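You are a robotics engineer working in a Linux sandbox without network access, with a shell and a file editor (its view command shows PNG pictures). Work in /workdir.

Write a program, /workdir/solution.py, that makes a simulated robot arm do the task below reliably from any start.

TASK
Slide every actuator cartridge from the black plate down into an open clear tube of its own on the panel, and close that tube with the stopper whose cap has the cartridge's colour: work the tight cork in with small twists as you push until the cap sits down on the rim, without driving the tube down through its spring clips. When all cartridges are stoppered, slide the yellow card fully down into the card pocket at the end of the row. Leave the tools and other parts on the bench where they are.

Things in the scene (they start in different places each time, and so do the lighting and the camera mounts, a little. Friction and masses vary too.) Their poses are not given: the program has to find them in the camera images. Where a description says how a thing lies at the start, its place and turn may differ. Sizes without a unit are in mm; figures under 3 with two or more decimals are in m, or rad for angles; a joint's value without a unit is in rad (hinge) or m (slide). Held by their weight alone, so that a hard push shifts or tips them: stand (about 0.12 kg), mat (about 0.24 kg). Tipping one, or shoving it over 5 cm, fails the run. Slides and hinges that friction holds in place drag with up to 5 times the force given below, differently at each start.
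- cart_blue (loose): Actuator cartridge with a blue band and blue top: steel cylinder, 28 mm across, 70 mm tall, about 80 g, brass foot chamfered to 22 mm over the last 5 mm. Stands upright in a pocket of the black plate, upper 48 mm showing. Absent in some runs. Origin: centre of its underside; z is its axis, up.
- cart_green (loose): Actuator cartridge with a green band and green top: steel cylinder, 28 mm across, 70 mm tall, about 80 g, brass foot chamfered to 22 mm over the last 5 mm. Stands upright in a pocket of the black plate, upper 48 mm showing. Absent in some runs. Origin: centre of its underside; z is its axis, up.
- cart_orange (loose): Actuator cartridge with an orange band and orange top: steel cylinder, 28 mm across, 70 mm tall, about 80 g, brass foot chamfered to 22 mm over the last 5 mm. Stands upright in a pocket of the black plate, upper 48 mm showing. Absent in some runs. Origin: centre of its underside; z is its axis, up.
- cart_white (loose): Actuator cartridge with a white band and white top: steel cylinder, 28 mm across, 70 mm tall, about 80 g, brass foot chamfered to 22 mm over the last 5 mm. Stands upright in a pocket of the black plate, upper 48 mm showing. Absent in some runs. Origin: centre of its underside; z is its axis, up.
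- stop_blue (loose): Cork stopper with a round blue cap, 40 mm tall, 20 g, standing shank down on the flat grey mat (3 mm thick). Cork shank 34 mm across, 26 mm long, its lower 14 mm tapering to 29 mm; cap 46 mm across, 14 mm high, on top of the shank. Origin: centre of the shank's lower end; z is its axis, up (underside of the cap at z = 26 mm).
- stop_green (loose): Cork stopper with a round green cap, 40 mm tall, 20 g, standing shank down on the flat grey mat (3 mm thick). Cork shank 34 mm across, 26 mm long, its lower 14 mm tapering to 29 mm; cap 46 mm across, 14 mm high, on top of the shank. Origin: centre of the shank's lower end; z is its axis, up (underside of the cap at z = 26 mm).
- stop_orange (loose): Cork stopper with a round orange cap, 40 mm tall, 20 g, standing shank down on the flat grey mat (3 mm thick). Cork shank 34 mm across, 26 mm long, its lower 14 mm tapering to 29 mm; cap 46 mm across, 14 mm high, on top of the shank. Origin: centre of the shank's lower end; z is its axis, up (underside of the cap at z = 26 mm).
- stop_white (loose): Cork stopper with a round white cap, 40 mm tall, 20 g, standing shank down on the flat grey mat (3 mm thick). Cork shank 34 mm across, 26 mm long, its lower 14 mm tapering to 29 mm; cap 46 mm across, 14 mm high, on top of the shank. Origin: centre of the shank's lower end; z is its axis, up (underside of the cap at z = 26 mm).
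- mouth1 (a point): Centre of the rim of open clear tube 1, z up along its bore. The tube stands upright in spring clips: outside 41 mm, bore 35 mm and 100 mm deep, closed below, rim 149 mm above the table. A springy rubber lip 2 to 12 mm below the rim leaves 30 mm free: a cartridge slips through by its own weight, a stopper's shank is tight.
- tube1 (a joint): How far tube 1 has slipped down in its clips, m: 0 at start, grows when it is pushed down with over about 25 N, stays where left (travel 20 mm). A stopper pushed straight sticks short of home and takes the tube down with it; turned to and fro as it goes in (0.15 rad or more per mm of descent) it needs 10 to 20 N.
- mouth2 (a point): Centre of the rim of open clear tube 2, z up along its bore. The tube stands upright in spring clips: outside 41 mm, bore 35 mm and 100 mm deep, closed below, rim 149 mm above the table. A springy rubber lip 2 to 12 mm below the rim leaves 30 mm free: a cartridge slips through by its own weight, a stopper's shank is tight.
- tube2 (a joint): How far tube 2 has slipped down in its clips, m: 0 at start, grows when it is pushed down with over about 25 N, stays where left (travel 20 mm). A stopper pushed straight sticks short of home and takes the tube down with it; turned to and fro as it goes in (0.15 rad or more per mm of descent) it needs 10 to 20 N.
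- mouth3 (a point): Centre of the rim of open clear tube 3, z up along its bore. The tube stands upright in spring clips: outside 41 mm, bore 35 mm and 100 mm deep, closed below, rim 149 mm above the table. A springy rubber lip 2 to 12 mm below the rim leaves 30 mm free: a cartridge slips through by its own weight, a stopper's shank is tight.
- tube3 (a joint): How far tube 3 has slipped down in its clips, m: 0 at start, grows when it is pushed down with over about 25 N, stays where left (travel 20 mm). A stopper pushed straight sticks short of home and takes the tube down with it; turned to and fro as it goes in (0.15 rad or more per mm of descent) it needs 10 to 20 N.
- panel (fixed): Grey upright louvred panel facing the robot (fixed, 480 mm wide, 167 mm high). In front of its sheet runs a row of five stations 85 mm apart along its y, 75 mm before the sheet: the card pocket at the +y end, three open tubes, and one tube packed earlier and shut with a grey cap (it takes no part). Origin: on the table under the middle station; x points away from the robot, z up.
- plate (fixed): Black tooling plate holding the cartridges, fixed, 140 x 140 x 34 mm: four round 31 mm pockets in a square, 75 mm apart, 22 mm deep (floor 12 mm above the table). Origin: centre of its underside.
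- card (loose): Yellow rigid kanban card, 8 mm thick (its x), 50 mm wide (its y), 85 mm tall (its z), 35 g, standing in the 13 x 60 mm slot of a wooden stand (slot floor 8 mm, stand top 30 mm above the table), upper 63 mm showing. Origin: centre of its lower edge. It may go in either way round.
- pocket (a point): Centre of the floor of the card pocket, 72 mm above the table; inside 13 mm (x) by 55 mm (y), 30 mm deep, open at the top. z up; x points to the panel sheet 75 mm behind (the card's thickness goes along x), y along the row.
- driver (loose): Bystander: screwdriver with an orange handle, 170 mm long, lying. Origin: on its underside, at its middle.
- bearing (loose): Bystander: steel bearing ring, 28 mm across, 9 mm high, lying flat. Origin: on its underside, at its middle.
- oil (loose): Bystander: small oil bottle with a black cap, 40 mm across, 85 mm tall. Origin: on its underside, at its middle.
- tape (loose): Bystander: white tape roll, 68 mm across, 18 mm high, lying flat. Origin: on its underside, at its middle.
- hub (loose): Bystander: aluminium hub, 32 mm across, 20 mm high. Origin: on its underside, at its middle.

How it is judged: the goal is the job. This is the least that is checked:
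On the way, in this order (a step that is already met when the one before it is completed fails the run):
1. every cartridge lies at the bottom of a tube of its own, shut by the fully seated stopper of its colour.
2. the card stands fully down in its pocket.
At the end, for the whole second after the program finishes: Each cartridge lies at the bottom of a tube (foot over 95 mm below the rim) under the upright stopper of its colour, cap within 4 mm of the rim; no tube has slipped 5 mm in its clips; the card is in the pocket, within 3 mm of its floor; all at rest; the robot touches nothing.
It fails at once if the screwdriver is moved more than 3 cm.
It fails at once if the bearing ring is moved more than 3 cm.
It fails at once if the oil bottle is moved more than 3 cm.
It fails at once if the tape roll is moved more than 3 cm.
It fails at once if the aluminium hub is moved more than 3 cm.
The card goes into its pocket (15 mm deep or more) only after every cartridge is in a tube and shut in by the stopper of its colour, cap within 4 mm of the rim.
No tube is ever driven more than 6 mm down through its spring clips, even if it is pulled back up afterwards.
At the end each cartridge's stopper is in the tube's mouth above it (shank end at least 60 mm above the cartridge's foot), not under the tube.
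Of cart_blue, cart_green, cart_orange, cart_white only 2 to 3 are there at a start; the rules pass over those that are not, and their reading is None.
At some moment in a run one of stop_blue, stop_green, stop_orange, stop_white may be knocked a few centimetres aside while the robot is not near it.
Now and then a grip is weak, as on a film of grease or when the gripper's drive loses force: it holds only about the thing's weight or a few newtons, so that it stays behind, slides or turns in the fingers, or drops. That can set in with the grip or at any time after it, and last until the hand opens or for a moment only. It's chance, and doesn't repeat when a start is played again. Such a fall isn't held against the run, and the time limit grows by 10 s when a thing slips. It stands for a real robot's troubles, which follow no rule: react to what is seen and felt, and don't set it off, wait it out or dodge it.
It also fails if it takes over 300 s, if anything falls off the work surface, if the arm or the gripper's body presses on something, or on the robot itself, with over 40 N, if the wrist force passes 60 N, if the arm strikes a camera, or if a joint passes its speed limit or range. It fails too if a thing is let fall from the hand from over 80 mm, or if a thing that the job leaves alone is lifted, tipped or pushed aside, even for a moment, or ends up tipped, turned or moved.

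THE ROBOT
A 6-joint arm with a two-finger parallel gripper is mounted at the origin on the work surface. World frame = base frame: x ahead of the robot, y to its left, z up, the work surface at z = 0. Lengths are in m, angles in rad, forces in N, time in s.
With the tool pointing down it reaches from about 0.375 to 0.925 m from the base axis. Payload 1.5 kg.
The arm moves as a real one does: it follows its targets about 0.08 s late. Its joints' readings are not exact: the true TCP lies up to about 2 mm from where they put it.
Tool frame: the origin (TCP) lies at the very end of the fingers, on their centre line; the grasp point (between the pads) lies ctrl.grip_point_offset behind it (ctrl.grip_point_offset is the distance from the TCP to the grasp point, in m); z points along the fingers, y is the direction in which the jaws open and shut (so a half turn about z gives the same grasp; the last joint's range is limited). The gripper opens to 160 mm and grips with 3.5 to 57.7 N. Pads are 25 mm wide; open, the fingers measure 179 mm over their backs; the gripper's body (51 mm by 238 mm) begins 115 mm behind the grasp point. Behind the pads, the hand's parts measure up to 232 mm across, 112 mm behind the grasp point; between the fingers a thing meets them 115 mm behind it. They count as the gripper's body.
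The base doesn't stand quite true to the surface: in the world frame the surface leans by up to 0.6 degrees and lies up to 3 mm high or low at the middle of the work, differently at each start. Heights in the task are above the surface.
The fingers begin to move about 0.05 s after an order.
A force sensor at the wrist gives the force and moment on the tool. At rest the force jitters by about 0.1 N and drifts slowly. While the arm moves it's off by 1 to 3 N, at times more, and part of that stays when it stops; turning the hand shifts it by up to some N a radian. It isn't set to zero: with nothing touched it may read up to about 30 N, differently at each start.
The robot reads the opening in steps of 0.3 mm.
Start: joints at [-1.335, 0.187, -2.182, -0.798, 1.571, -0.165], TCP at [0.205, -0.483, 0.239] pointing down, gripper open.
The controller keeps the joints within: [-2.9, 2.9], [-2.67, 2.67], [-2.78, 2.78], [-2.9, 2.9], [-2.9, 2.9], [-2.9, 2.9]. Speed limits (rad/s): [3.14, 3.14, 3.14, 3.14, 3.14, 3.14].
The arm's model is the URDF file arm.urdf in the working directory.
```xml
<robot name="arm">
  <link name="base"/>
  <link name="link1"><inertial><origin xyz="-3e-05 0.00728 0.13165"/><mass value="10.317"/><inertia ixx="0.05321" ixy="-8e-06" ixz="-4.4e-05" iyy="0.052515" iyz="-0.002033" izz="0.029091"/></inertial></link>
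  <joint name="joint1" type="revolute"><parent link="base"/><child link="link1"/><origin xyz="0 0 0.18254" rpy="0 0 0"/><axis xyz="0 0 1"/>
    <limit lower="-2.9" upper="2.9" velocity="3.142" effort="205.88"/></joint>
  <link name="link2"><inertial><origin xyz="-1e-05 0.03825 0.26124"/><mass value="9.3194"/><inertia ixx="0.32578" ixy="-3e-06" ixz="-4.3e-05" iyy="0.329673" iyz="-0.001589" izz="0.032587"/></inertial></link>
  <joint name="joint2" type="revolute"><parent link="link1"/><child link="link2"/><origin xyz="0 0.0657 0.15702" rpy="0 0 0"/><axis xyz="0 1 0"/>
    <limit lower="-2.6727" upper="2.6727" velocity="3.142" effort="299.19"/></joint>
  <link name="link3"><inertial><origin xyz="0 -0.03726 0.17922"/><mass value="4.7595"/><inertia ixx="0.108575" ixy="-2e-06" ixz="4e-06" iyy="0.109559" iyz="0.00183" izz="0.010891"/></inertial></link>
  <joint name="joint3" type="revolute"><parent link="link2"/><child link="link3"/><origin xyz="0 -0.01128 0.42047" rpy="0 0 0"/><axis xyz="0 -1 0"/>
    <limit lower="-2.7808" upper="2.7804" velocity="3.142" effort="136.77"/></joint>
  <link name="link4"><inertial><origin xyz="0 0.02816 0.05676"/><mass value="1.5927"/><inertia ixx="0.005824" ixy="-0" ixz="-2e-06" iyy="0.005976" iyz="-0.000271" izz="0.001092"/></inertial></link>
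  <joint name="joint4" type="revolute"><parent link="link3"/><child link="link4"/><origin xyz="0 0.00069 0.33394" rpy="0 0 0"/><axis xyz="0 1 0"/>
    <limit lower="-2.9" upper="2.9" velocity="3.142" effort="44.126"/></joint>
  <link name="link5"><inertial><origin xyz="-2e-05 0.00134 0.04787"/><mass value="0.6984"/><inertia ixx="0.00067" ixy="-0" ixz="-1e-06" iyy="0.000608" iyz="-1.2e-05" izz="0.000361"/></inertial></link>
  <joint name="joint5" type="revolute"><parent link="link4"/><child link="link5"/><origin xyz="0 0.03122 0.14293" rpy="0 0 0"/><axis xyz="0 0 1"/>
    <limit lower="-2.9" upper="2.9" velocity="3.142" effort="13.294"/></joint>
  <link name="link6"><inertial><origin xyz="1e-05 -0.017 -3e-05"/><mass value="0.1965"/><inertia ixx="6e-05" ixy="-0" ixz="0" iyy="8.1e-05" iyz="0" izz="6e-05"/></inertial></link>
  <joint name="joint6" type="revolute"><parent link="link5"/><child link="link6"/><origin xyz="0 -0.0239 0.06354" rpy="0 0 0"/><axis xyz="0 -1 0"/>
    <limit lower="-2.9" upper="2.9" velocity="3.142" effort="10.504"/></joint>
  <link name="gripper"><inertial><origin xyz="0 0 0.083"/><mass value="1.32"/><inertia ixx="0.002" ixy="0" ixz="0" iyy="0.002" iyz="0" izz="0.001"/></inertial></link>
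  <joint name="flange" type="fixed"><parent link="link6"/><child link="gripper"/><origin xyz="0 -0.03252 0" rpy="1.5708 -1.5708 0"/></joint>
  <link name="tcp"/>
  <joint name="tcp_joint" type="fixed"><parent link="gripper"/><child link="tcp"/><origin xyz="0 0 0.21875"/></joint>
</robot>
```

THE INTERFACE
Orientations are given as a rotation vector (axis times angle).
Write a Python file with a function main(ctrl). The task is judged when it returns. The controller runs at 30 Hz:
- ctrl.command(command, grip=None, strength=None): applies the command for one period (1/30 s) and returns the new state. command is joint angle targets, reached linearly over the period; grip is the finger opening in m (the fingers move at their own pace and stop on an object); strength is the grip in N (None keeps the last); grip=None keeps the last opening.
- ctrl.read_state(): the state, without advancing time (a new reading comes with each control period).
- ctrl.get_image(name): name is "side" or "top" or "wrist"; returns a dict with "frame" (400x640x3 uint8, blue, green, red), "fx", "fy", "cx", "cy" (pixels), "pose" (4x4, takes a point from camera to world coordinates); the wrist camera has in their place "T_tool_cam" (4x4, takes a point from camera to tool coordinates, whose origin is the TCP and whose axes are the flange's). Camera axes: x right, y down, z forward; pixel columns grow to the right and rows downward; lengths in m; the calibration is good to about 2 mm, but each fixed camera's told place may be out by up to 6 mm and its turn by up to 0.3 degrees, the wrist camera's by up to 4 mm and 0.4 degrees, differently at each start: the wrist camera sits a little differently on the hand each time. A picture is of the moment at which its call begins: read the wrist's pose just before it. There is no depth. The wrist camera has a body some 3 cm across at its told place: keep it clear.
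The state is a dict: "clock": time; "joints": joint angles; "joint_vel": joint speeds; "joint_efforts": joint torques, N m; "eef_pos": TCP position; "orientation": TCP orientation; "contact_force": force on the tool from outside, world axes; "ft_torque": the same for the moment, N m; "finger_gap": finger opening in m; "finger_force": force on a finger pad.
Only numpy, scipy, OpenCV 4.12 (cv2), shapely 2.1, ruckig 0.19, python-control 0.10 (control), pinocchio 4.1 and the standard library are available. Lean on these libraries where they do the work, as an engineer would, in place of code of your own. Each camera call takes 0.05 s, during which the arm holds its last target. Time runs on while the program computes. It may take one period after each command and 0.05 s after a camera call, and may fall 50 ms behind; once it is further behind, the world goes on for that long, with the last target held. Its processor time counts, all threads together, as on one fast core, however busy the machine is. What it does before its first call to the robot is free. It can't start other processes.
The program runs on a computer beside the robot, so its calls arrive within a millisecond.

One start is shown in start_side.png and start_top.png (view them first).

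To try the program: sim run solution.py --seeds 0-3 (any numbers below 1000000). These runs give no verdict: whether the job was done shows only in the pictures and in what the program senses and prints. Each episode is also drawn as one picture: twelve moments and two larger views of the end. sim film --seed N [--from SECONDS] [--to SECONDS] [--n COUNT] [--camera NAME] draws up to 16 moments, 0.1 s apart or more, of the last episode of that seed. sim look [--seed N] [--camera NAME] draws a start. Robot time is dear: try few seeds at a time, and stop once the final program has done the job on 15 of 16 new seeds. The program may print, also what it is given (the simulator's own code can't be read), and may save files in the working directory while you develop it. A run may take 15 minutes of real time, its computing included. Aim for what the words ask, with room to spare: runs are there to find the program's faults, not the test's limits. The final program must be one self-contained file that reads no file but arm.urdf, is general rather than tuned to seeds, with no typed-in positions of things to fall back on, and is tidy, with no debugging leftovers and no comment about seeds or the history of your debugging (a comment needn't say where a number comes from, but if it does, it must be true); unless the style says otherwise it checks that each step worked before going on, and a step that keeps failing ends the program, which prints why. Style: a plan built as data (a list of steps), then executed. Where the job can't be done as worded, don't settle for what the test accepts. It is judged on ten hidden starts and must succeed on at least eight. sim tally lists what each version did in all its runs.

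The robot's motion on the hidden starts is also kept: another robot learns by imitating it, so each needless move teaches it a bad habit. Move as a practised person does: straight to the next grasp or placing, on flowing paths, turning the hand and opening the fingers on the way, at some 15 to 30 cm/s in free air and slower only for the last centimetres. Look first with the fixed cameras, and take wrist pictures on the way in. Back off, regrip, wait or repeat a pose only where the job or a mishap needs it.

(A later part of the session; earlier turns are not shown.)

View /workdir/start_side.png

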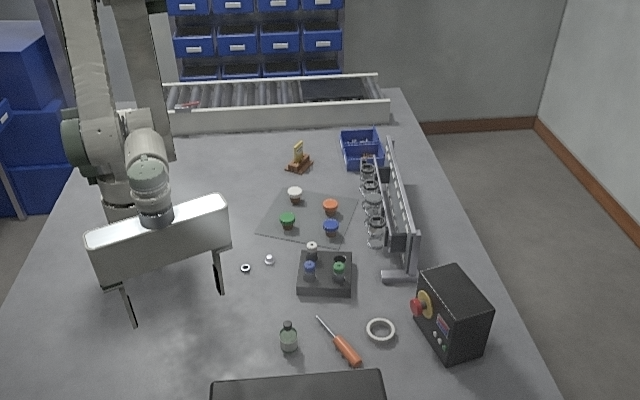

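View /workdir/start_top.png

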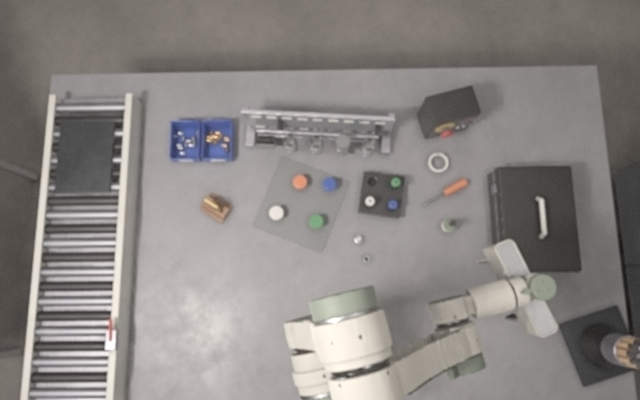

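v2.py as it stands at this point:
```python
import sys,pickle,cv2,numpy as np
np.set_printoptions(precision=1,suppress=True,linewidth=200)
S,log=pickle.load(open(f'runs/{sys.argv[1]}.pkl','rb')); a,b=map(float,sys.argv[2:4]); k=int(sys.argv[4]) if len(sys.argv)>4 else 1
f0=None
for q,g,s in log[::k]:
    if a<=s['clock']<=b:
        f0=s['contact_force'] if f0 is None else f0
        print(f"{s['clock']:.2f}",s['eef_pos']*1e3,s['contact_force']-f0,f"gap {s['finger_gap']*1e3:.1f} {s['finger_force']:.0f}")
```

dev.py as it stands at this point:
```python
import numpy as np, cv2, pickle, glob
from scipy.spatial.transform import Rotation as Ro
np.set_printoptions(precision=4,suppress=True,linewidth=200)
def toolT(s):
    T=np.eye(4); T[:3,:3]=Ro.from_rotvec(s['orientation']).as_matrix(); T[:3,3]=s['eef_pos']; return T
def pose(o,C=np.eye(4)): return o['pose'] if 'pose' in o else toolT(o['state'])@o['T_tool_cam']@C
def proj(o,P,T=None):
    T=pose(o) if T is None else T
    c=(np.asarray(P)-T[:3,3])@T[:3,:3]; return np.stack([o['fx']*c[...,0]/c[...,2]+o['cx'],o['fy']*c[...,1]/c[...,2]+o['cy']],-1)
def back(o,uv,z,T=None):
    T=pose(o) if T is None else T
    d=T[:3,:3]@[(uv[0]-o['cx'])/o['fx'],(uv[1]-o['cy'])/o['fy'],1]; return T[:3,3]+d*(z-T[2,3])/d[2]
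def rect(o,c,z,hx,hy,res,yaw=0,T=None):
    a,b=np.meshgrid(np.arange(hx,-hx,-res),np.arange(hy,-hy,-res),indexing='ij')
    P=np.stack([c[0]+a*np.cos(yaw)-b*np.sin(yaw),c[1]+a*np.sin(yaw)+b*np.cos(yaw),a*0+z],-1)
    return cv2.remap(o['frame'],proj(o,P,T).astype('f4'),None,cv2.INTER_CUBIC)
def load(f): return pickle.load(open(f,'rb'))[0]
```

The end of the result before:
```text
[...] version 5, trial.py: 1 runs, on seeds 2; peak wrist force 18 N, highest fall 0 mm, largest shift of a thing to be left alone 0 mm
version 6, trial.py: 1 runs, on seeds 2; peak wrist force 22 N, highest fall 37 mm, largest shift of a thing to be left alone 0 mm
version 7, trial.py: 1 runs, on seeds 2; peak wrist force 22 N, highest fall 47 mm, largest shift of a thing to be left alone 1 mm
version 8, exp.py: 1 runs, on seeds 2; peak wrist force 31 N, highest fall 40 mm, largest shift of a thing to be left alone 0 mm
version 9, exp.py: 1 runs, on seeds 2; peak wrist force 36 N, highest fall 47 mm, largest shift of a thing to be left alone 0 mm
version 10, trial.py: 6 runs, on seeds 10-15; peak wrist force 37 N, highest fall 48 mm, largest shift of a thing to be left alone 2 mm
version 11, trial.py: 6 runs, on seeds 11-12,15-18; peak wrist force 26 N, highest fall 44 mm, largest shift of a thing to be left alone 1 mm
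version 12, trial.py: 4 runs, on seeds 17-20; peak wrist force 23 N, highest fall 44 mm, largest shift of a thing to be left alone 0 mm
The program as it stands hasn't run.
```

```bash
cd /workdir && sed -n 290,380p part2.py; sim --help; ls runs; nproc
```

```text
        return view

    def record(self, view, part, pose):
        if part.eye is not None and np.linalg.norm(pose[:3] - part.top) > 0.008:
            part.moved = True
        part.top, part.yaw, part.eye = pose[:3], pose[3], view.eye
        if not part.moved and part.kind is not CARD:
            self.bench.note(part)

    def survey(self, view, target=None):
        """Correct the places of the parts in sight, and the bench's plane with them.
        Returns whether the target was among them."""
        errors, seen = [], []
        for part in self.on_bench:
            if part is not target and (part is self.held or part.kind is CARD or not view.shows(part.top, 20)):
                continue
            least = 0.5 if part is target else 0.7
            pose = None
            if part.eye is not None and part.kind is not CARD:
                pose = fit_top(view, part.kind, np.r_[part.top, 0], 0.004, 0.7)
            if pose is None:
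                pose = locate(view, part, 0.10 if part.kind is STOPPER else 0.025, least)
            if pose is not None:
                errors.append(pose[:3] - part.top)
                if part is target or np.linalg.norm(errors[-1]) > 0.008: print(part, errors[-1] * 1e3) #D
                seen.append(part)
                self.record(view, part, pose)
        if errors and not self.layout_checked:      # the top camera's error is much the same everywhere
            self.layout_checked, error = True, np.median(errors, axis=0)
            self.panel[:3] += error
            self.bottle = self.bottle + error
            for part in set(self.on_bench) - set(seen):
                part.top = part.top + error
        self.bench.refit()
        for part in self.on_bench:
            z = self.bench.height(part.top) + part.level
            part.top = np.r_[part.top[:2], z] if part.eye is None else along_sight(part.top, part.eye, z)
        return target in seen

    def measure_station(self, view, station):
        """Fit the panel to the picture, giving most weight to the surroundings of one station."""
        eye = apply(np.linalg.inv(placed(self.panel)), view.eye)
        outline = view.visible(panel_outline(self.open_stations, eye), self.panel)
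        place, yaw = self.on_panel(station, RIM_Z), self.panel[3]
        before = place #D
        if self.panel_eye is None:
            pose, nearer = np.r_[self.panel[:2], place[2] - RIM_Z, yaw], Z + X * eye[0] / (eye[2] - RIM_Z)
            pose, _ = view.search(outline.only(outline.sign > 0), pose, (X, 0.014, 0.001), (YAW, 0.024, 0.004))
            pose, _ = view.search(outline, pose, (X, 0.002, 0.001), (Y, 0.014, 0.001), (nearer, 0.003, 0.003))
            place, yaw = along_sight(apply(placed(pose), (0, station, RIM_Z)), view.eye, place[2]), pose[3]
        local = outline.only(abs(outline.points[:, 1] - station) < 0.11).moved(transform((0, -station, -RIM_Z), (0, 0, 0)))
        sideways = 0.002 * (station != POCKET_STATION)
        pose, _ = view.search(local, np.r_[place, yaw], (X, 0.004, 0.0007), (Y, sideways, 0.0007), (YAW, 0.006, 0.006))
        pose, agreement = view.fit(local, placed, pose, (0.002, sideways + 0.0003, 1e-6, 0.005), (1.5, 1.25))
        print("station", station, (pose - np.r_[before, self.panel[3]]) * 1e3, round(agreement, 2), self.bench.plane * 1e3) #D
        if agreement > 0.45:
            self.panel, self.panel_eye = np.r_[apply(placed(pose), (0, -station, -RIM_Z)), pose[3]], view.eye
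        if self.panel_eye is None:
            raise Mishap("the wrist camera does not show the tubes")

    def holds_cartridge(self, view, station):
        """Whether the pin of a cartridge shows where it would if that stood on the tube's floor."""
        pin = np.r_[self.on_panel(station, RIM_Z) + (0, 0, CARTRIDGE.height - TUBE_DEPTH), 0]
        _, score = view.search(circle(np.zeros(3), PIN_RADIUS, 16), pin, (X, 0.004, 0.0005), (Y, 0.005, 0.0005))
        print("pin", round(float(score), 3)) #D
        return score > 0.085

    def cap_top(self, seat):
        """Top of the cap in a tube's mouth, from where on the tube's axis it is seen and how large."""
        view = self.wrist_view()
        outline = top_outline(view, STOPPER, seat)
        pose, _ = view.search(outline, np.r_[seat, 0] + 0.009 * Z,
                              (X, 0.002, 0.001), (Y, 0.002, 0.001), (Z, 0.0135, 0.0015))
        pose, agreement = view.fit(outline, placed, pose, (0.001, 0.0015, 0.005, 1e-6))
        print(" seated", (pose[:3] - seat) * 1e3, round(agreement, 2)) #D
        if agreement < 0.5:
            raise Mishap("it is not in the tube's mouth")
        return pose[:3]

    def check_grip(self):
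        """See whether the held stopper has slid along the fingers, and allow for it."""
        view, top = self.wrist_view(mask_load=False), np.r_[apply(self.arm.tool, self.grip), 0]
        outline = view.visible(top_outline(view, STOPPER, top[:3]), top)
        pose, _ = view.search(outline, top, (Z, 0.012, 0.001))
        pose, agreement = view.fit(outline, placed, pose, (0.0003, 0.001, 0.004, 1e-6))
        print(" carried", (pose - top) * 1e3, round(agreement, 2)) #D
        if agreement < 0.4:
            raise Mishap("it has turned in the fingers")
        if abs(pose[2] - top[2]) > 0.002:
            self.grasp_tool[2, 3] -= pose[2] - top[2]

usage: sim [-h] {run,look,film,tally} ...

positional arguments:
  {run,look,film,tally}

options:
  -h, --help            show this help message and exit
199657.pkl
203651.pkl
205939.pkl
207710.pkl
207869.pkl
212713.pkl
221627.pkl
222678.pkl
223316.pkl
233562.pkl
243299.pkl
247506.pkl
4
```

```bash
cd /workdir && cat > rp.py <<'E'
# exact replay of a recording through the present code (valid while the code makes the same calls)
import sys,pickle,numpy as np,builtins
import trial
from trial import *
np.set_printoptions(precision=2,suppress=True,linewidth=200)
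S,log=pickle.load(open(f'runs/{sys.argv[1]}.pkl','rb'))
class C:
    grip_point_offset=0.008; i=0; t=0
    def read_state(s):
        if s.i<len(S) and S[s.i]['tick']==s.t: return S[s.i]['state']
        return log[s.t-1][2]
    def command(s,q,grip=None,strength=None): s.t+=1; return log[s.t-1][2]
    def get_image(s,n): s.i+=1; return S[s.i-1]
c=C(); trial.print=lambda *a: builtins.print(f"[{c.read_state()['clock']:.1f} #{c.i-1}]",*a)
trial._main(c)
E
grep -n grip_point_offset *.py | head; python3 rp.py 205939 2>&1 | head -70
```

```text
exp.py:816:        grasp_point = tip + (0, 0, self.ctrl.grip_point_offset)
exp.py:817:        return np.r_[grasp_point + hand_rotation(yaw, lean)[:, 2] * self.ctrl.grip_point_offset, yaw, lean]
exp.py:998:        grip_point_offset = ctrl.grip_point_offset
part2.py:455:        offset = self.ctrl.grip_point_offset
rec.py:9:        grip_point_offset = ctrl.grip_point_offset
rp.py:8:    grip_point_offset=0.008; i=0; t=0
solution.py:989:        offset = self.ctrl.grip_point_offset
trial.py:997:        offset = self.ctrl.grip_point_offset
trial.py:1200:        grip_point_offset = ctrl.grip_point_offset
[3.3 #2] blue cartridge [-1.24 -2.19  0.  ]
[4.2 #3]  close [-1.01 -0.27 -0.  ] [-0.  0.]
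[6.7 #4] station -0.085 [  3.35   2.1    0.   -12.95] 0.48 [ 0.5  -0.49  0.72]
[7.3 #4]  touch 34.25172880773453 [-3.2  -0.29  6.05]
[7.6 #4]  touch 35.089077877308526 [-1.84  0.33  4.13]
[8.6 #4]  touch 29.594556764673847 [-3.98  2.45  5.85]
[9.3 #4] The blue cartridge, attempt 1: it does not go in.
[10.2 #5] station -0.085 [-0.21  0.32  0.   -1.45] 0.57 [ 0.53 -0.48  0.64]
[10.8 #5]  touch 32.93187323620184 [-4.05  1.2   9.55]
[11.1 #5]  touch 31.11240212620789 [-4.59  0.65  4.75]
[11.5 #5]  touch 30.24932399310995 [-3.89  1.88  4.81]
[11.6 #5] The blue cartridge, attempt 2: it does not go in.
[12.4 #6] station -0.085 [ 0.03 -0.45  0.   -0.63] 0.54 [ 0.53 -0.48  0.63]
[13.1 #6]  touch 33.52115196446842 [-3.72  1.09  8.32]
[13.3 #6]  touch 33.07649342987923 [-4.23  1.98  6.71]
[14.3 #6]  touch 27.480735745491007 [-3.63  0.79  4.28]
[14.4 #6] The blue cartridge, attempt 3: it does not go in.
[15.3 #7] station -0.085 [-0.18  0.56  0.    0.9 ] 0.59 [ 0.54 -0.48  0.63]
[15.9 #7]  touch 30.214681140449397 [-2.13 -0.21  4.12]
[16.1 #7]  touch 29.43938633670426 [-3.92  1.2   4.01]
[17.0 #7]  touch 23.30902746275751 [-2.2   2.46  4.64]
[17.1 #7] The blue cartridge, attempt 4: it does not go in.
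[17.1 #7] Stopped: the blue cartridge could not be put in place.
```

```bash
cd /workdir && cat > ov.py <<'E'
# replay and draw every outline fit
import sys,pickle,numpy as np,builtins,cv2
import trial
from trial import *
np.set_printoptions(precision=2,suppress=True,linewidth=200)
S,log=pickle.load(open(f'runs/{sys.argv[1]}.pkl','rb')); want=[int(a) for a in sys.argv[2:]]
class C:
    grip_point_offset=0.008; i=0; t=0
    def read_state(s):
        if s.i<len(S) and S[s.i]['tick']==s.t: return S[s.i]['state']
        return log[s.t-1][2]
    def command(s,q,grip=None,strength=None): s.t+=1; return log[s.t-1][2]
    def get_image(s,n): s.i+=1; return S[s.i-1]
c=C(); trial.print=lambda *a: None
K=3; ims={i:cv2.resize(S[i]['frame'],None,fx=K,fy=K,interpolation=cv2.INTER_CUBIC) for i in want}
of=View.fit
def fit(self,outline,frame_of,*a,**k):
    v,ag=of(self,outline,frame_of,*a,**k)
    if c.i-1 in ims:
        for u in self.project(apply(frame_of(v),outline.points)): cv2.circle(ims[c.i-1],tuple(((u+.5)*K-.5).round().astype(int)),1,(0,0,255) if ag>.45 else (255,0,255),-1)
        print(c.i-1,len(outline.sign),v*1e3,round(ag,2))
    return v,ag
View.fit=fit
try: trial._main(c)
except IndexError: pass
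for i in want: cv2.imwrite(f'ov{i}.png',ims[i])
E
python3 ov.py 205939 2 3 4; python3 v2.py 205939 6.3 8.0 2
```

View /workdir/ov3.png

View /workdir/ov4.png

```text
2 52 [427.76 162.81  82.     0.  ] 0.63
2 52 [439.    87.93  82.     0.  ] 0.83
2 52 [502.18 174.28  82.    -0.  ] 1.0
3 52 [426.75 162.54  82.    -0.  ] 0.65
4 31 [ 587.02 -171.86   43.      0.  ] 0.74
4 48 [ 579.27 -288.26   43.      0.  ] 0.9
4 141 [ 672.12 -106.22  149.36  -85.45] 0.48
6.34 [625.3 -61.1 226. ] [0. 0. 0.] gap 27.3 40
6.41 [636.7 -73.8 225.8] [ 0.6 -0.5  0.1] gap 27.3 40
6.47 [647.1 -85.6 225.6] [ 1.3 -0.8  0.5] gap 27.3 40
6.54 [655.6 -95.4 225.4] [ 1.8 -1.2  0.1] gap 27.3 40
6.61 [ 661.5 -102.2  225.1] [ 2.2 -1.2 -0.1] gap 27.3 40
6.67 [ 665.1 -105.9  224.9] [ 1.5 -0.9  0.6] gap 27.3 40
6.74 [ 667.2 -107.2  224.4] [ 1.4 -0.4  0.7] gap 27.3 40
6.86 [ 668.2 -107.4  219.6] [ 0.3  0.1 -1.3] gap 27.3 40
6.92 [ 670.2 -107.9  218. ] [ 1.2 -0.1  1.1] gap 27.3 40
6.99 [ 671.8 -108.3  213.9] [ 1.  -0.1  0.9] gap 27.3 40
7.06 [ 672.  -107.9  207.6] [ 1.  -0.5 -0.5] gap 27.3 40
7.12 [ 672.3 -106.7  202.1] [ 1.   0.3 -0.7] gap 27.3 40
7.19 [ 672.6 -106.4  197.6] [ 1.   0.2 -0.1] gap 27.3 40
7.26 [ 673.  -106.3  193.4] [ 0.8 -0.3  0.5] gap 27.3 40
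7.33 [ 673.  -106.4  189.1] [-2.4  0.   5.4] gap 27.3 40
7.39 [ 673.1 -106.7  186.2] [-0.6 -0.3  1.8] gap 27.3 40
7.46 [ 669.5 -105.7  184. ] [-0.8 -0.4 -4.4] gap 27.3 40
7.53 [ 672.3 -105.9  189. ] [0.7 0.2 1.8] gap 27.3 40
7.59 [ 673.3 -106.3  189.9] [-1.1  0.7  3.5] gap 27.3 40
7.66 [ 673.6 -106.3  189.5] [-1.8  1.   5.5] gap 27.3 40
7.72 [ 672.6 -106.2  189.7] [0.8 0.  0.3] gap 27.3 40
7.79 [ 671.9 -105.9  189.8] [ 0.9 -0.1  0.2] gap 27.3 40
7.86 [ 671.9 -105.8  189.7] [1.3 0.1 0.2] gap 27.3 40
7.92 [ 671.7 -105.9  189.4] [ 0.9 -0.2  0.2] gap 27.3 40
7.99 [ 672.  -105.9  189.1] [0.8 0.  0.3] gap 27.3 40
```

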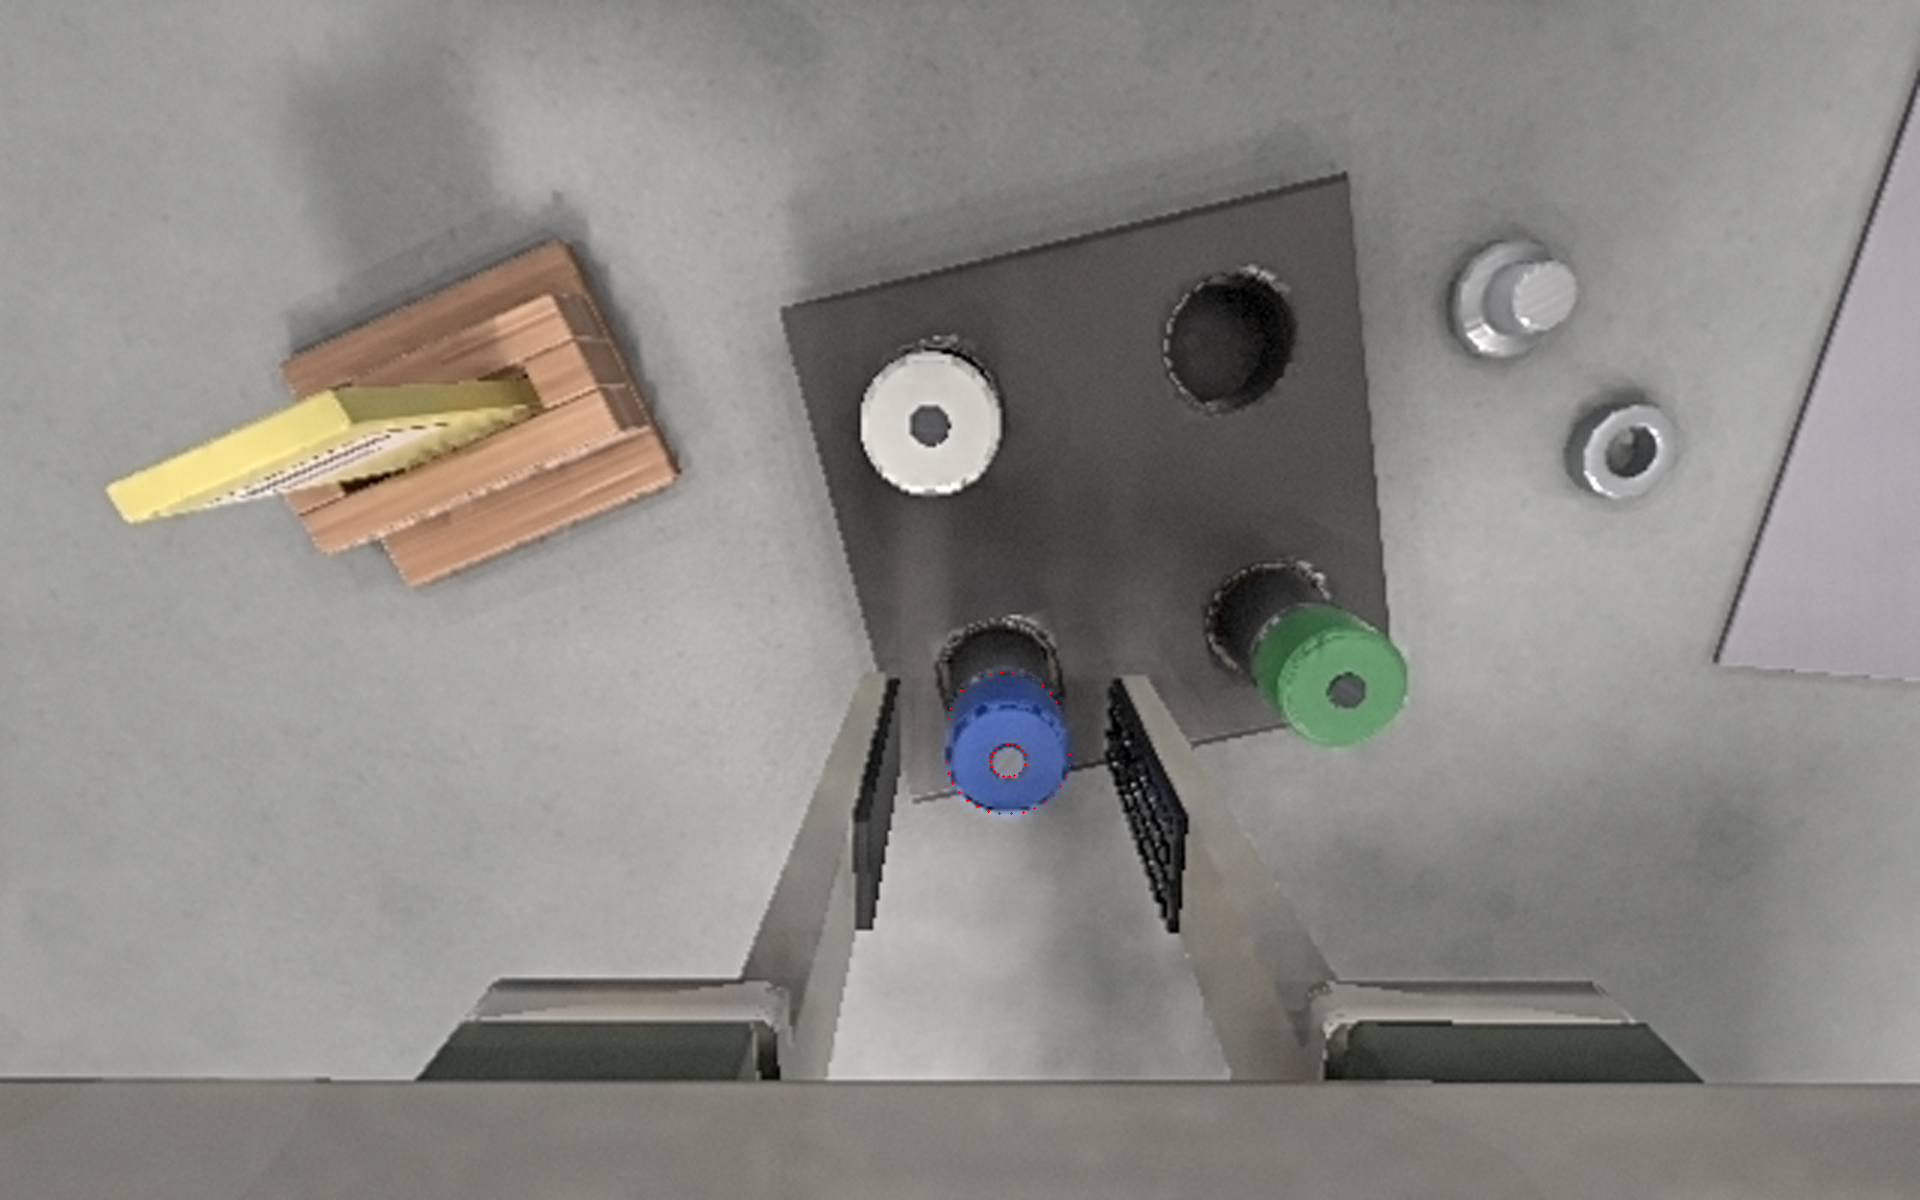

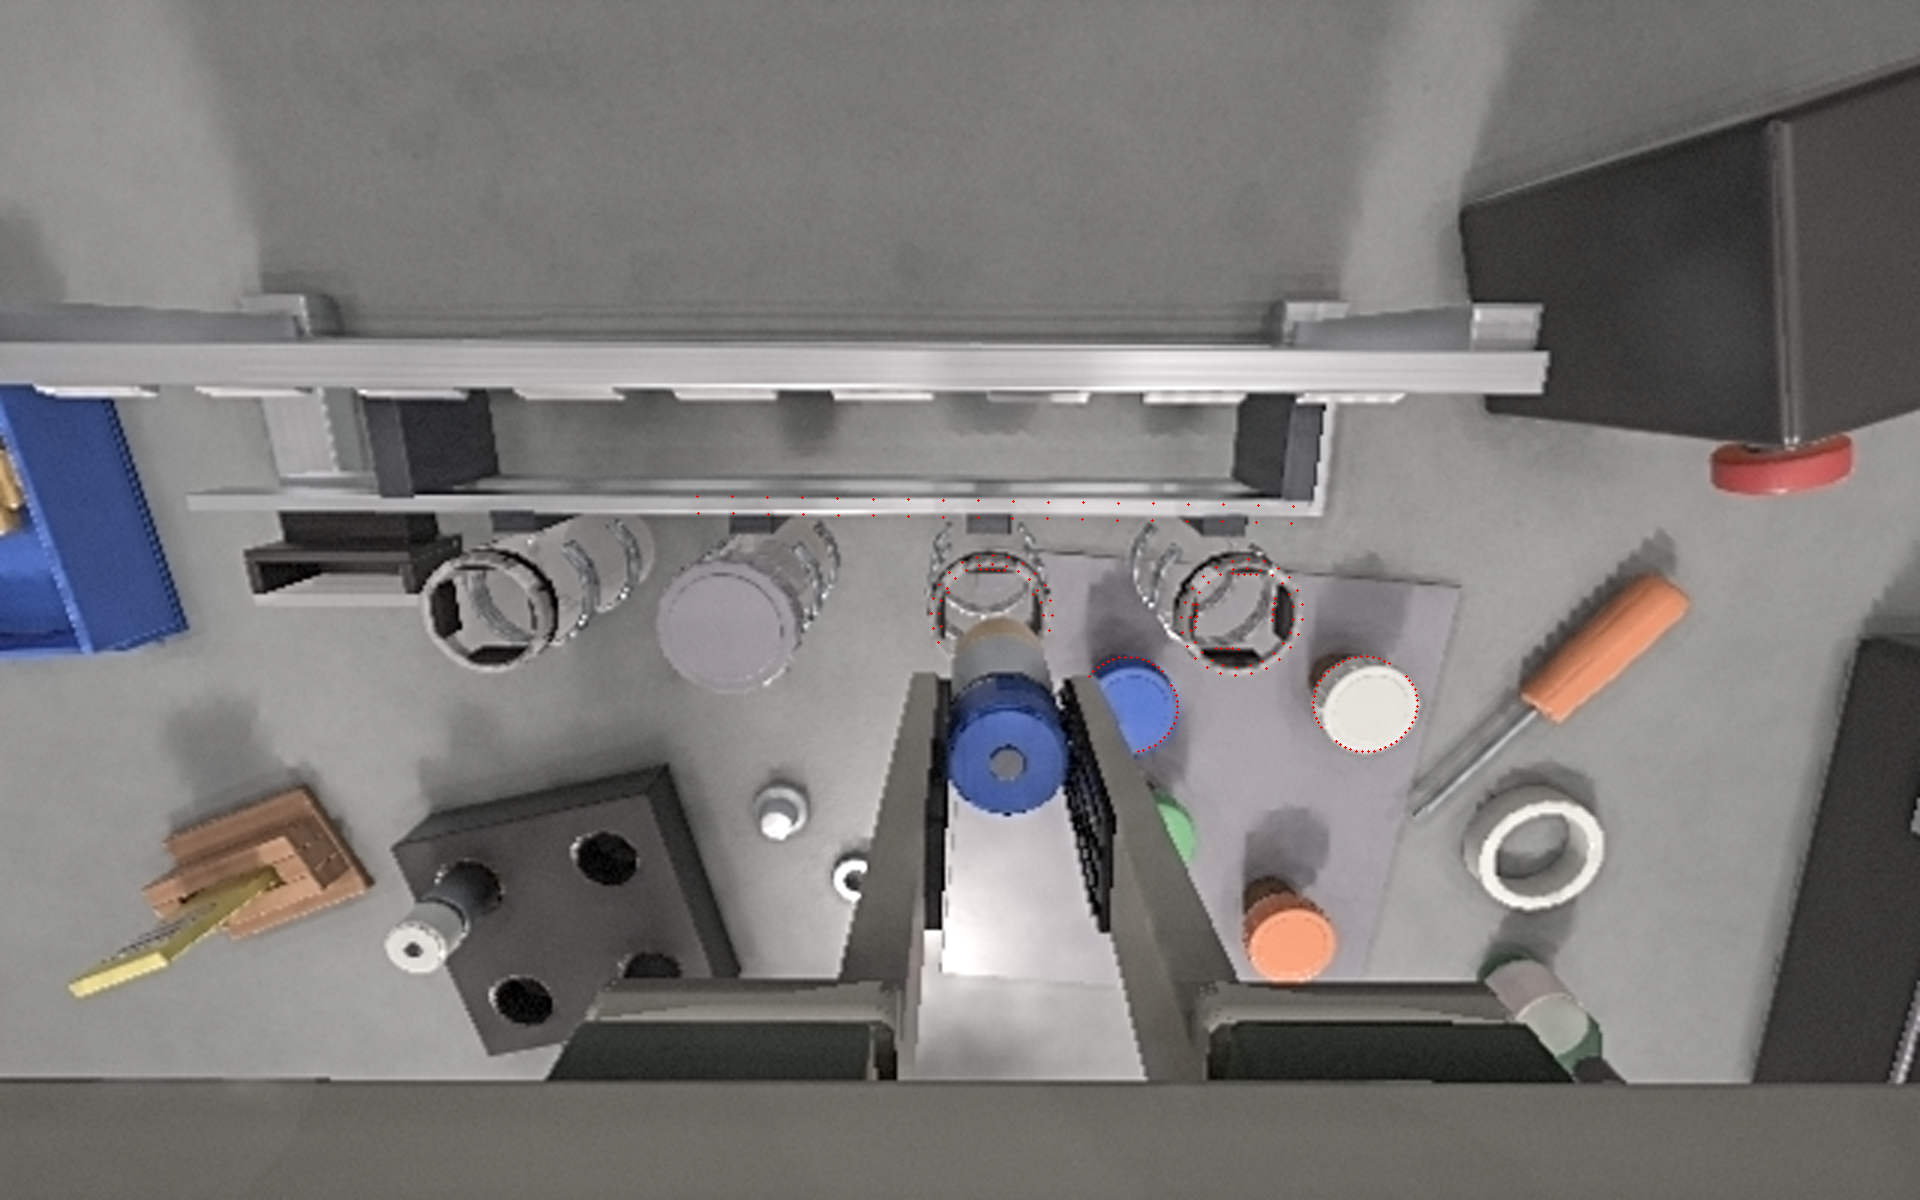

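```bash
cd /workdir && cat > t18.py <<'E'
from trial import *
import trial
from dev import load,glob,toolT
import pickle,types,sys
np.set_printoptions(precision=1,suppress=True,linewidth=200)
def view_of(s,C,held):
    v=View(s,toolT(s['state'])@C); T=toolT(s['state']); half=s['state']['finger_gap']/2
    blocks = [((-0.013, 0.013), (k * half, k * (half + 0.013)), (-0.12, 0.0)) for k in (-1, 1)]
    blocks.append(((-0.03, 0.03), (-0.12, 0.12), (-0.13, -0.11)))
    if held:
        r=half+.002 if half>.01 else .027
        blocks.append(((-r,r),(-half,half),(-.024,.046 if half<.02 else .026) if half>.01 else (-.024,.061)))
    v.hidden=unary_union([MultiPoint(v.project(apply(T,list(itertools.product(*b))))).convex_hull for b in blocks]); return v
def runs():
    for f in sorted(glob.glob('runs/*.pkl')):
        L,log=pickle.load(open(f,'rb')); v=View(L[0],L[0]['pose']); p0=find_panel(v); C,_=calibrate_wrist_camera(L[1],L[1]['state']['finger_gap'])
        op=sorted(TUBE_STATIONS,key=lambda s:roughness(v,p0,s))[1:]
        yield f[5:-4],L,log,p0,C,op
if __name__=='__main__':
  ims=[]
  for k,L,log,p0,C,op in runs():
    for i,s in enumerate(L):
        if s['name']!='wrist' or i<2: continue
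        st=s['state']; loc=apply(np.linalg.inv(placed(p0)),st['eef_pos'])
        if abs(loc[0])<.02 and .14<loc[2]<.165 and st['finger_gap']>.06:
            ims.append(cv2.resize(s['frame'][90:300,180:500],None,fx=2,fy=2,interpolation=cv2.INTER_CUBIC)); break
  cv2.imwrite('m.png',np.vstack([np.hstack(ims[i:i+3]) for i in range(0,9,3)]))
E
python3 t18.py
```

View /workdir/m.png

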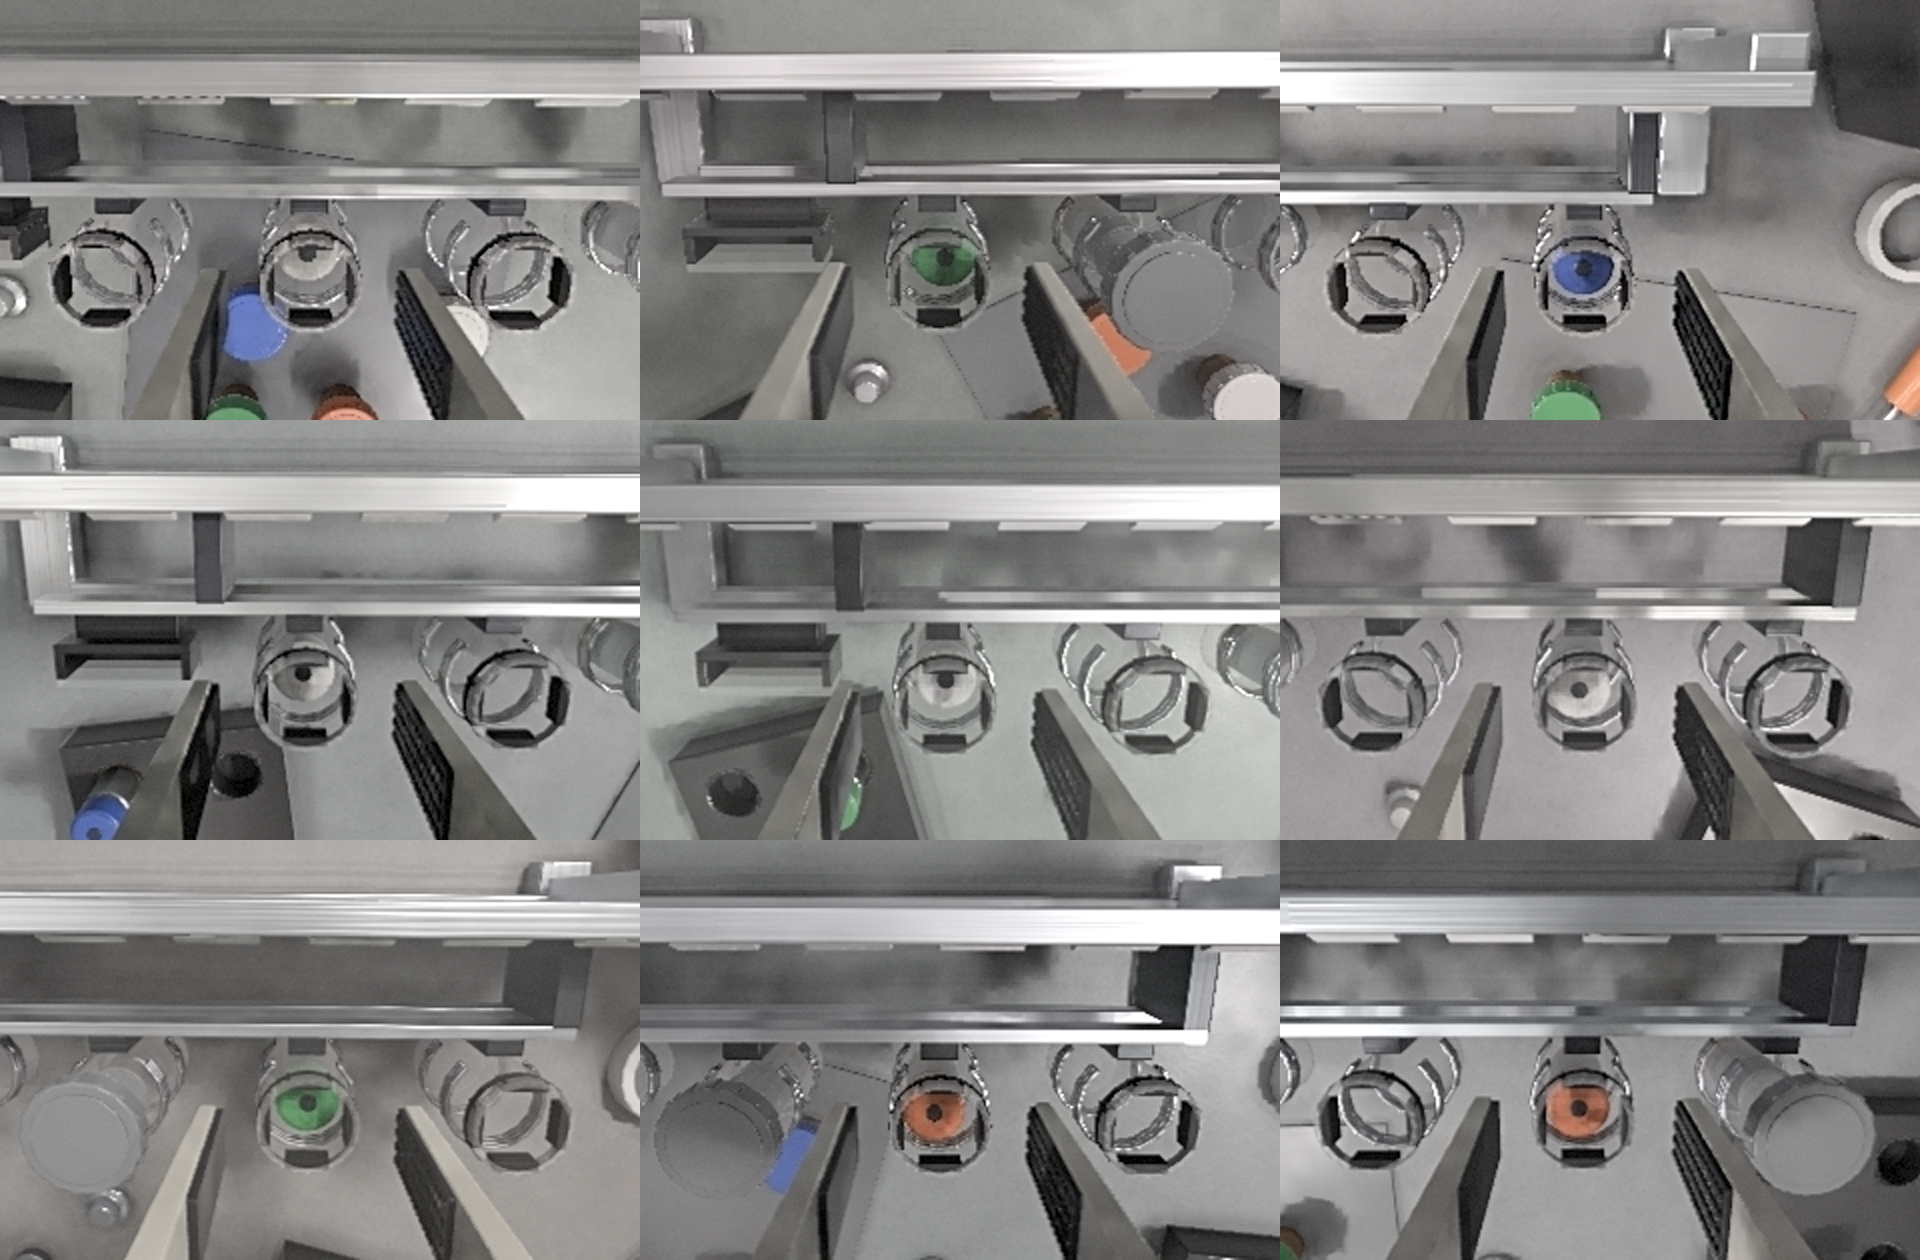

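```bash
cd /workdir && cat > t19.py <<'E'
from t18 import *
import matplotlib; 
E
python3 -c "import matplotlib" ; cat > t19.py <<'E'
from t18 import *
def mouths(op,eye):
    o=None
    for s in op:
        m=mouth_outline(np.array([0,s,RIM_Z]),eye); o=m if o is None else o+m
    return o
rows=[]
for k,L,log,p0,C,op in runs():
    op=list(op); n=0
    for i,s in enumerate(L):
        if s['name']!='wrist' or i<2: continue
        st=s['state']; loc=apply(np.linalg.inv(placed(p0)),st['eef_pos'])
        if abs(loc[0])>.025 or loc[2]<.14 or n>=1: continue
        held=st['finger_force']>5
        v=view_of(s,C,held); eye=apply(np.linalg.inv(placed(p0)),v.eye)
        o=v.visible(mouths(op,eye),p0)
        # yaw from the sheet rail
        rl=v.visible(rail_outline(SHEET_RAIL),p0)
        p,_=v.search(rl,p0,(X,.014,.001),(YAW,.024,.002))
        near=Z+X*eye[0]/(eye[2]-RIM_Z)
        p,_=v.search(o,p,(X,.005,.001),(Y,.014,.001),(near,.004,.002))
        y=p[3]
        p,ag=v.fit(o,placed,p,(.002,.002,.003,.002),(1.5,1.25,1.25))
        if not held: n+=1
        T=placed(p); out=[]
        for z,x0,x1 in((.129,.022,.044),(.167,.068,.098)):
            xs=np.arange(x0,x1,.00025); ys=np.linspace(max(eye[1]-.1,-.19),min(eye[1]+.1,.19),60)
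            G=np.stack(np.meshgrid(xs,ys,[z],indexing='ij'),-1)[:,:,0]
            g=v.sample(v.project(apply(T,G))).mean(2); d=np.diff(g.mean(1)); xm=(xs[1:]+xs[:-1])/2
            out+= [xm[d.argmax()]*1e3,xm[d.argmin()]*1e3]
        print(k,i,'held' if held else '    ',(p-p0)*1e3,round(ag,2),'yaw',round((p[3]-y)*1e3,1),'eye',eye*1e3,np.array(out))
E
python3 t19.py
```

```text
199657 4 held [10.1  3.9 -2.5 -3. ] 0.7 yaw -1.0 eye [ 94.   14.3 426.8] [31.4 37.4 74.9 76.4]
199657 5      [ 9.5  4.1 -2.8 -2.2] 0.73 yaw -0.2 eye [ 94.7  14.1 352.5] [31.6 37.6 75.1 76.1]
203651 4 held [ 2.9 -0.7 -4.9  7.3] 0.69 yaw 1.3 eye [ 84.1  90.8 420.7] [31.4 36.9 75.9 86.6]
203651 5      [ 3.  -0.4 -3.8  7.7] 0.68 yaw 1.7 eye [ 85.5  90.9 347.6] [31.9 36.9 75.6 86.4]
205939 4 held [ 1.9  0.9  3.  -0.5] 0.72 yaw 1.5 eye [ 83.2 -77.3 420.8] [31.6 37.1 74.9 87.6]
205939 5 held [ 1.6  1.1  2.9 -1.1] 0.78 yaw 8.9 eye [ 88.  -77.1 427.2] [31.9 37.1 74.6 86.1]
205939 6 held [ 1.7  1.1  3.1 -0.9] 0.77 yaw 3.1 eye [ 88.  -76.1 427. ] [31.6 37.1 74.9 89.6]
205939 7 held [ 1.6  1.1  2.8 -1. ] 0.74 yaw 3.0 eye [ 87.9 -77.2 426.9] [31.9 37.1 75.1 85.9]
207710 4 held [-5.3 -1.5 -0.5  2. ] 0.71 yaw -2.0 eye [  78.5 -155.1  423.5] [31.6 36.9 75.4 85.9]
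207710 5      [-6.2 -0.8 -1.   5.8] 0.77 yaw -2.2 eye [  81.8 -163.4  355.2] [31.6 36.6 75.1 85.6]
207869 4 held [-1.2  0.9  2.  -1.2] 0.7 yaw -1.2 eye [ 78.   93.1 421.7] [31.1 36.6 74.9 85.6]
207869 5      [-1.4  0.6  1.5 -2.9] 0.75 yaw -0.9 eye [ 81.5  94.2 353.8] [31.6 36.9 75.1 85.4]
212713 4 held [ 3.5 11.9  2.4 -4.8] 0.62 yaw -0.8 eye [ 86.8 102.5 422.5] [31.4 36.6 71.4 85.9]
212713 5      [ 3.2 11.9  2.1 -5.8] 0.65 yaw -5.8 eye [ 89.1 104.3 355. ] [31.6 36.9 71.9 85.9]
221627 4 held [ 2.6  6.3  2.4 -6.4] 0.65 yaw -0.4 eye [ 83.2 -67.7 423.1] [31.6 36.9 75.1 86.4]
221627 5      [ 2.5  6.4  2.  -6.5] 0.73 yaw 1.5 eye [ 85.3 -70.4 353.7] [31.9 37.1 75.1 85.9]
222678 4 held [ 4.1 -1.7  0.2 -7.1] 0.75 yaw -3.1 eye [ 71.9 -79.  423.7] [31.1 36.9 75.4 86.4]
222678 5      [ 4.  -1.5  0.  -8. ] 0.75 yaw 0.0 eye [ 88.6 -76.8 353.4] [31.9 37.6 75.4 88.4]
223316 4 held [-0.9 -6.   0.9  2.3] 0.7 yaw 0.3 eye [ 81.1 -87.7 423.5] [31.1 37.1 75.1 86.1]
223316 5      [-1.8 -6.2  0.7  5. ] 0.74 yaw -1.0 eye [ 86.4 -85.7 354.7] [32.1 37.1 74.6 85.4]
233562 4 held [11.5 -4.7  1.8  4.1] 0.66 yaw 2.1 eye [ 89.6 -85.2 423.2] [31.9 37.1 75.1 86.1]
233562 5      [11.5 -4.7  1.5  8.3] 0.7 yaw 4.3 eye [ 94.5 -82.1 352.6] [31.6 36.6 71.4 85.6]
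243299 4 held [-1.8 -1.6 -0.5 -1.2] 0.7 yaw 0.8 eye [  71.4 -163.9  422.5] [30.9 36.4 75.4 85.9]
243299 5      [-2.5 -1.3 -1.4  1.1] 0.75 yaw 5.1 eye [  82.3 -163.1  352.2] [31.9 37.1 75.4 85.9]
247506 4 held [ 3.3  3.7  0.6 -2.7] 0.71 yaw 1.3 eye [ 75.2 -84.2 426.2] [31.1 36.9 74.9 86.6]
247506 5      [ 2.9  3.9  0.5 -1.3] 0.75 yaw 2.7 eye [ 87.7 -75.5 357.1] [31.6 37.1 74.9 86.6]
```

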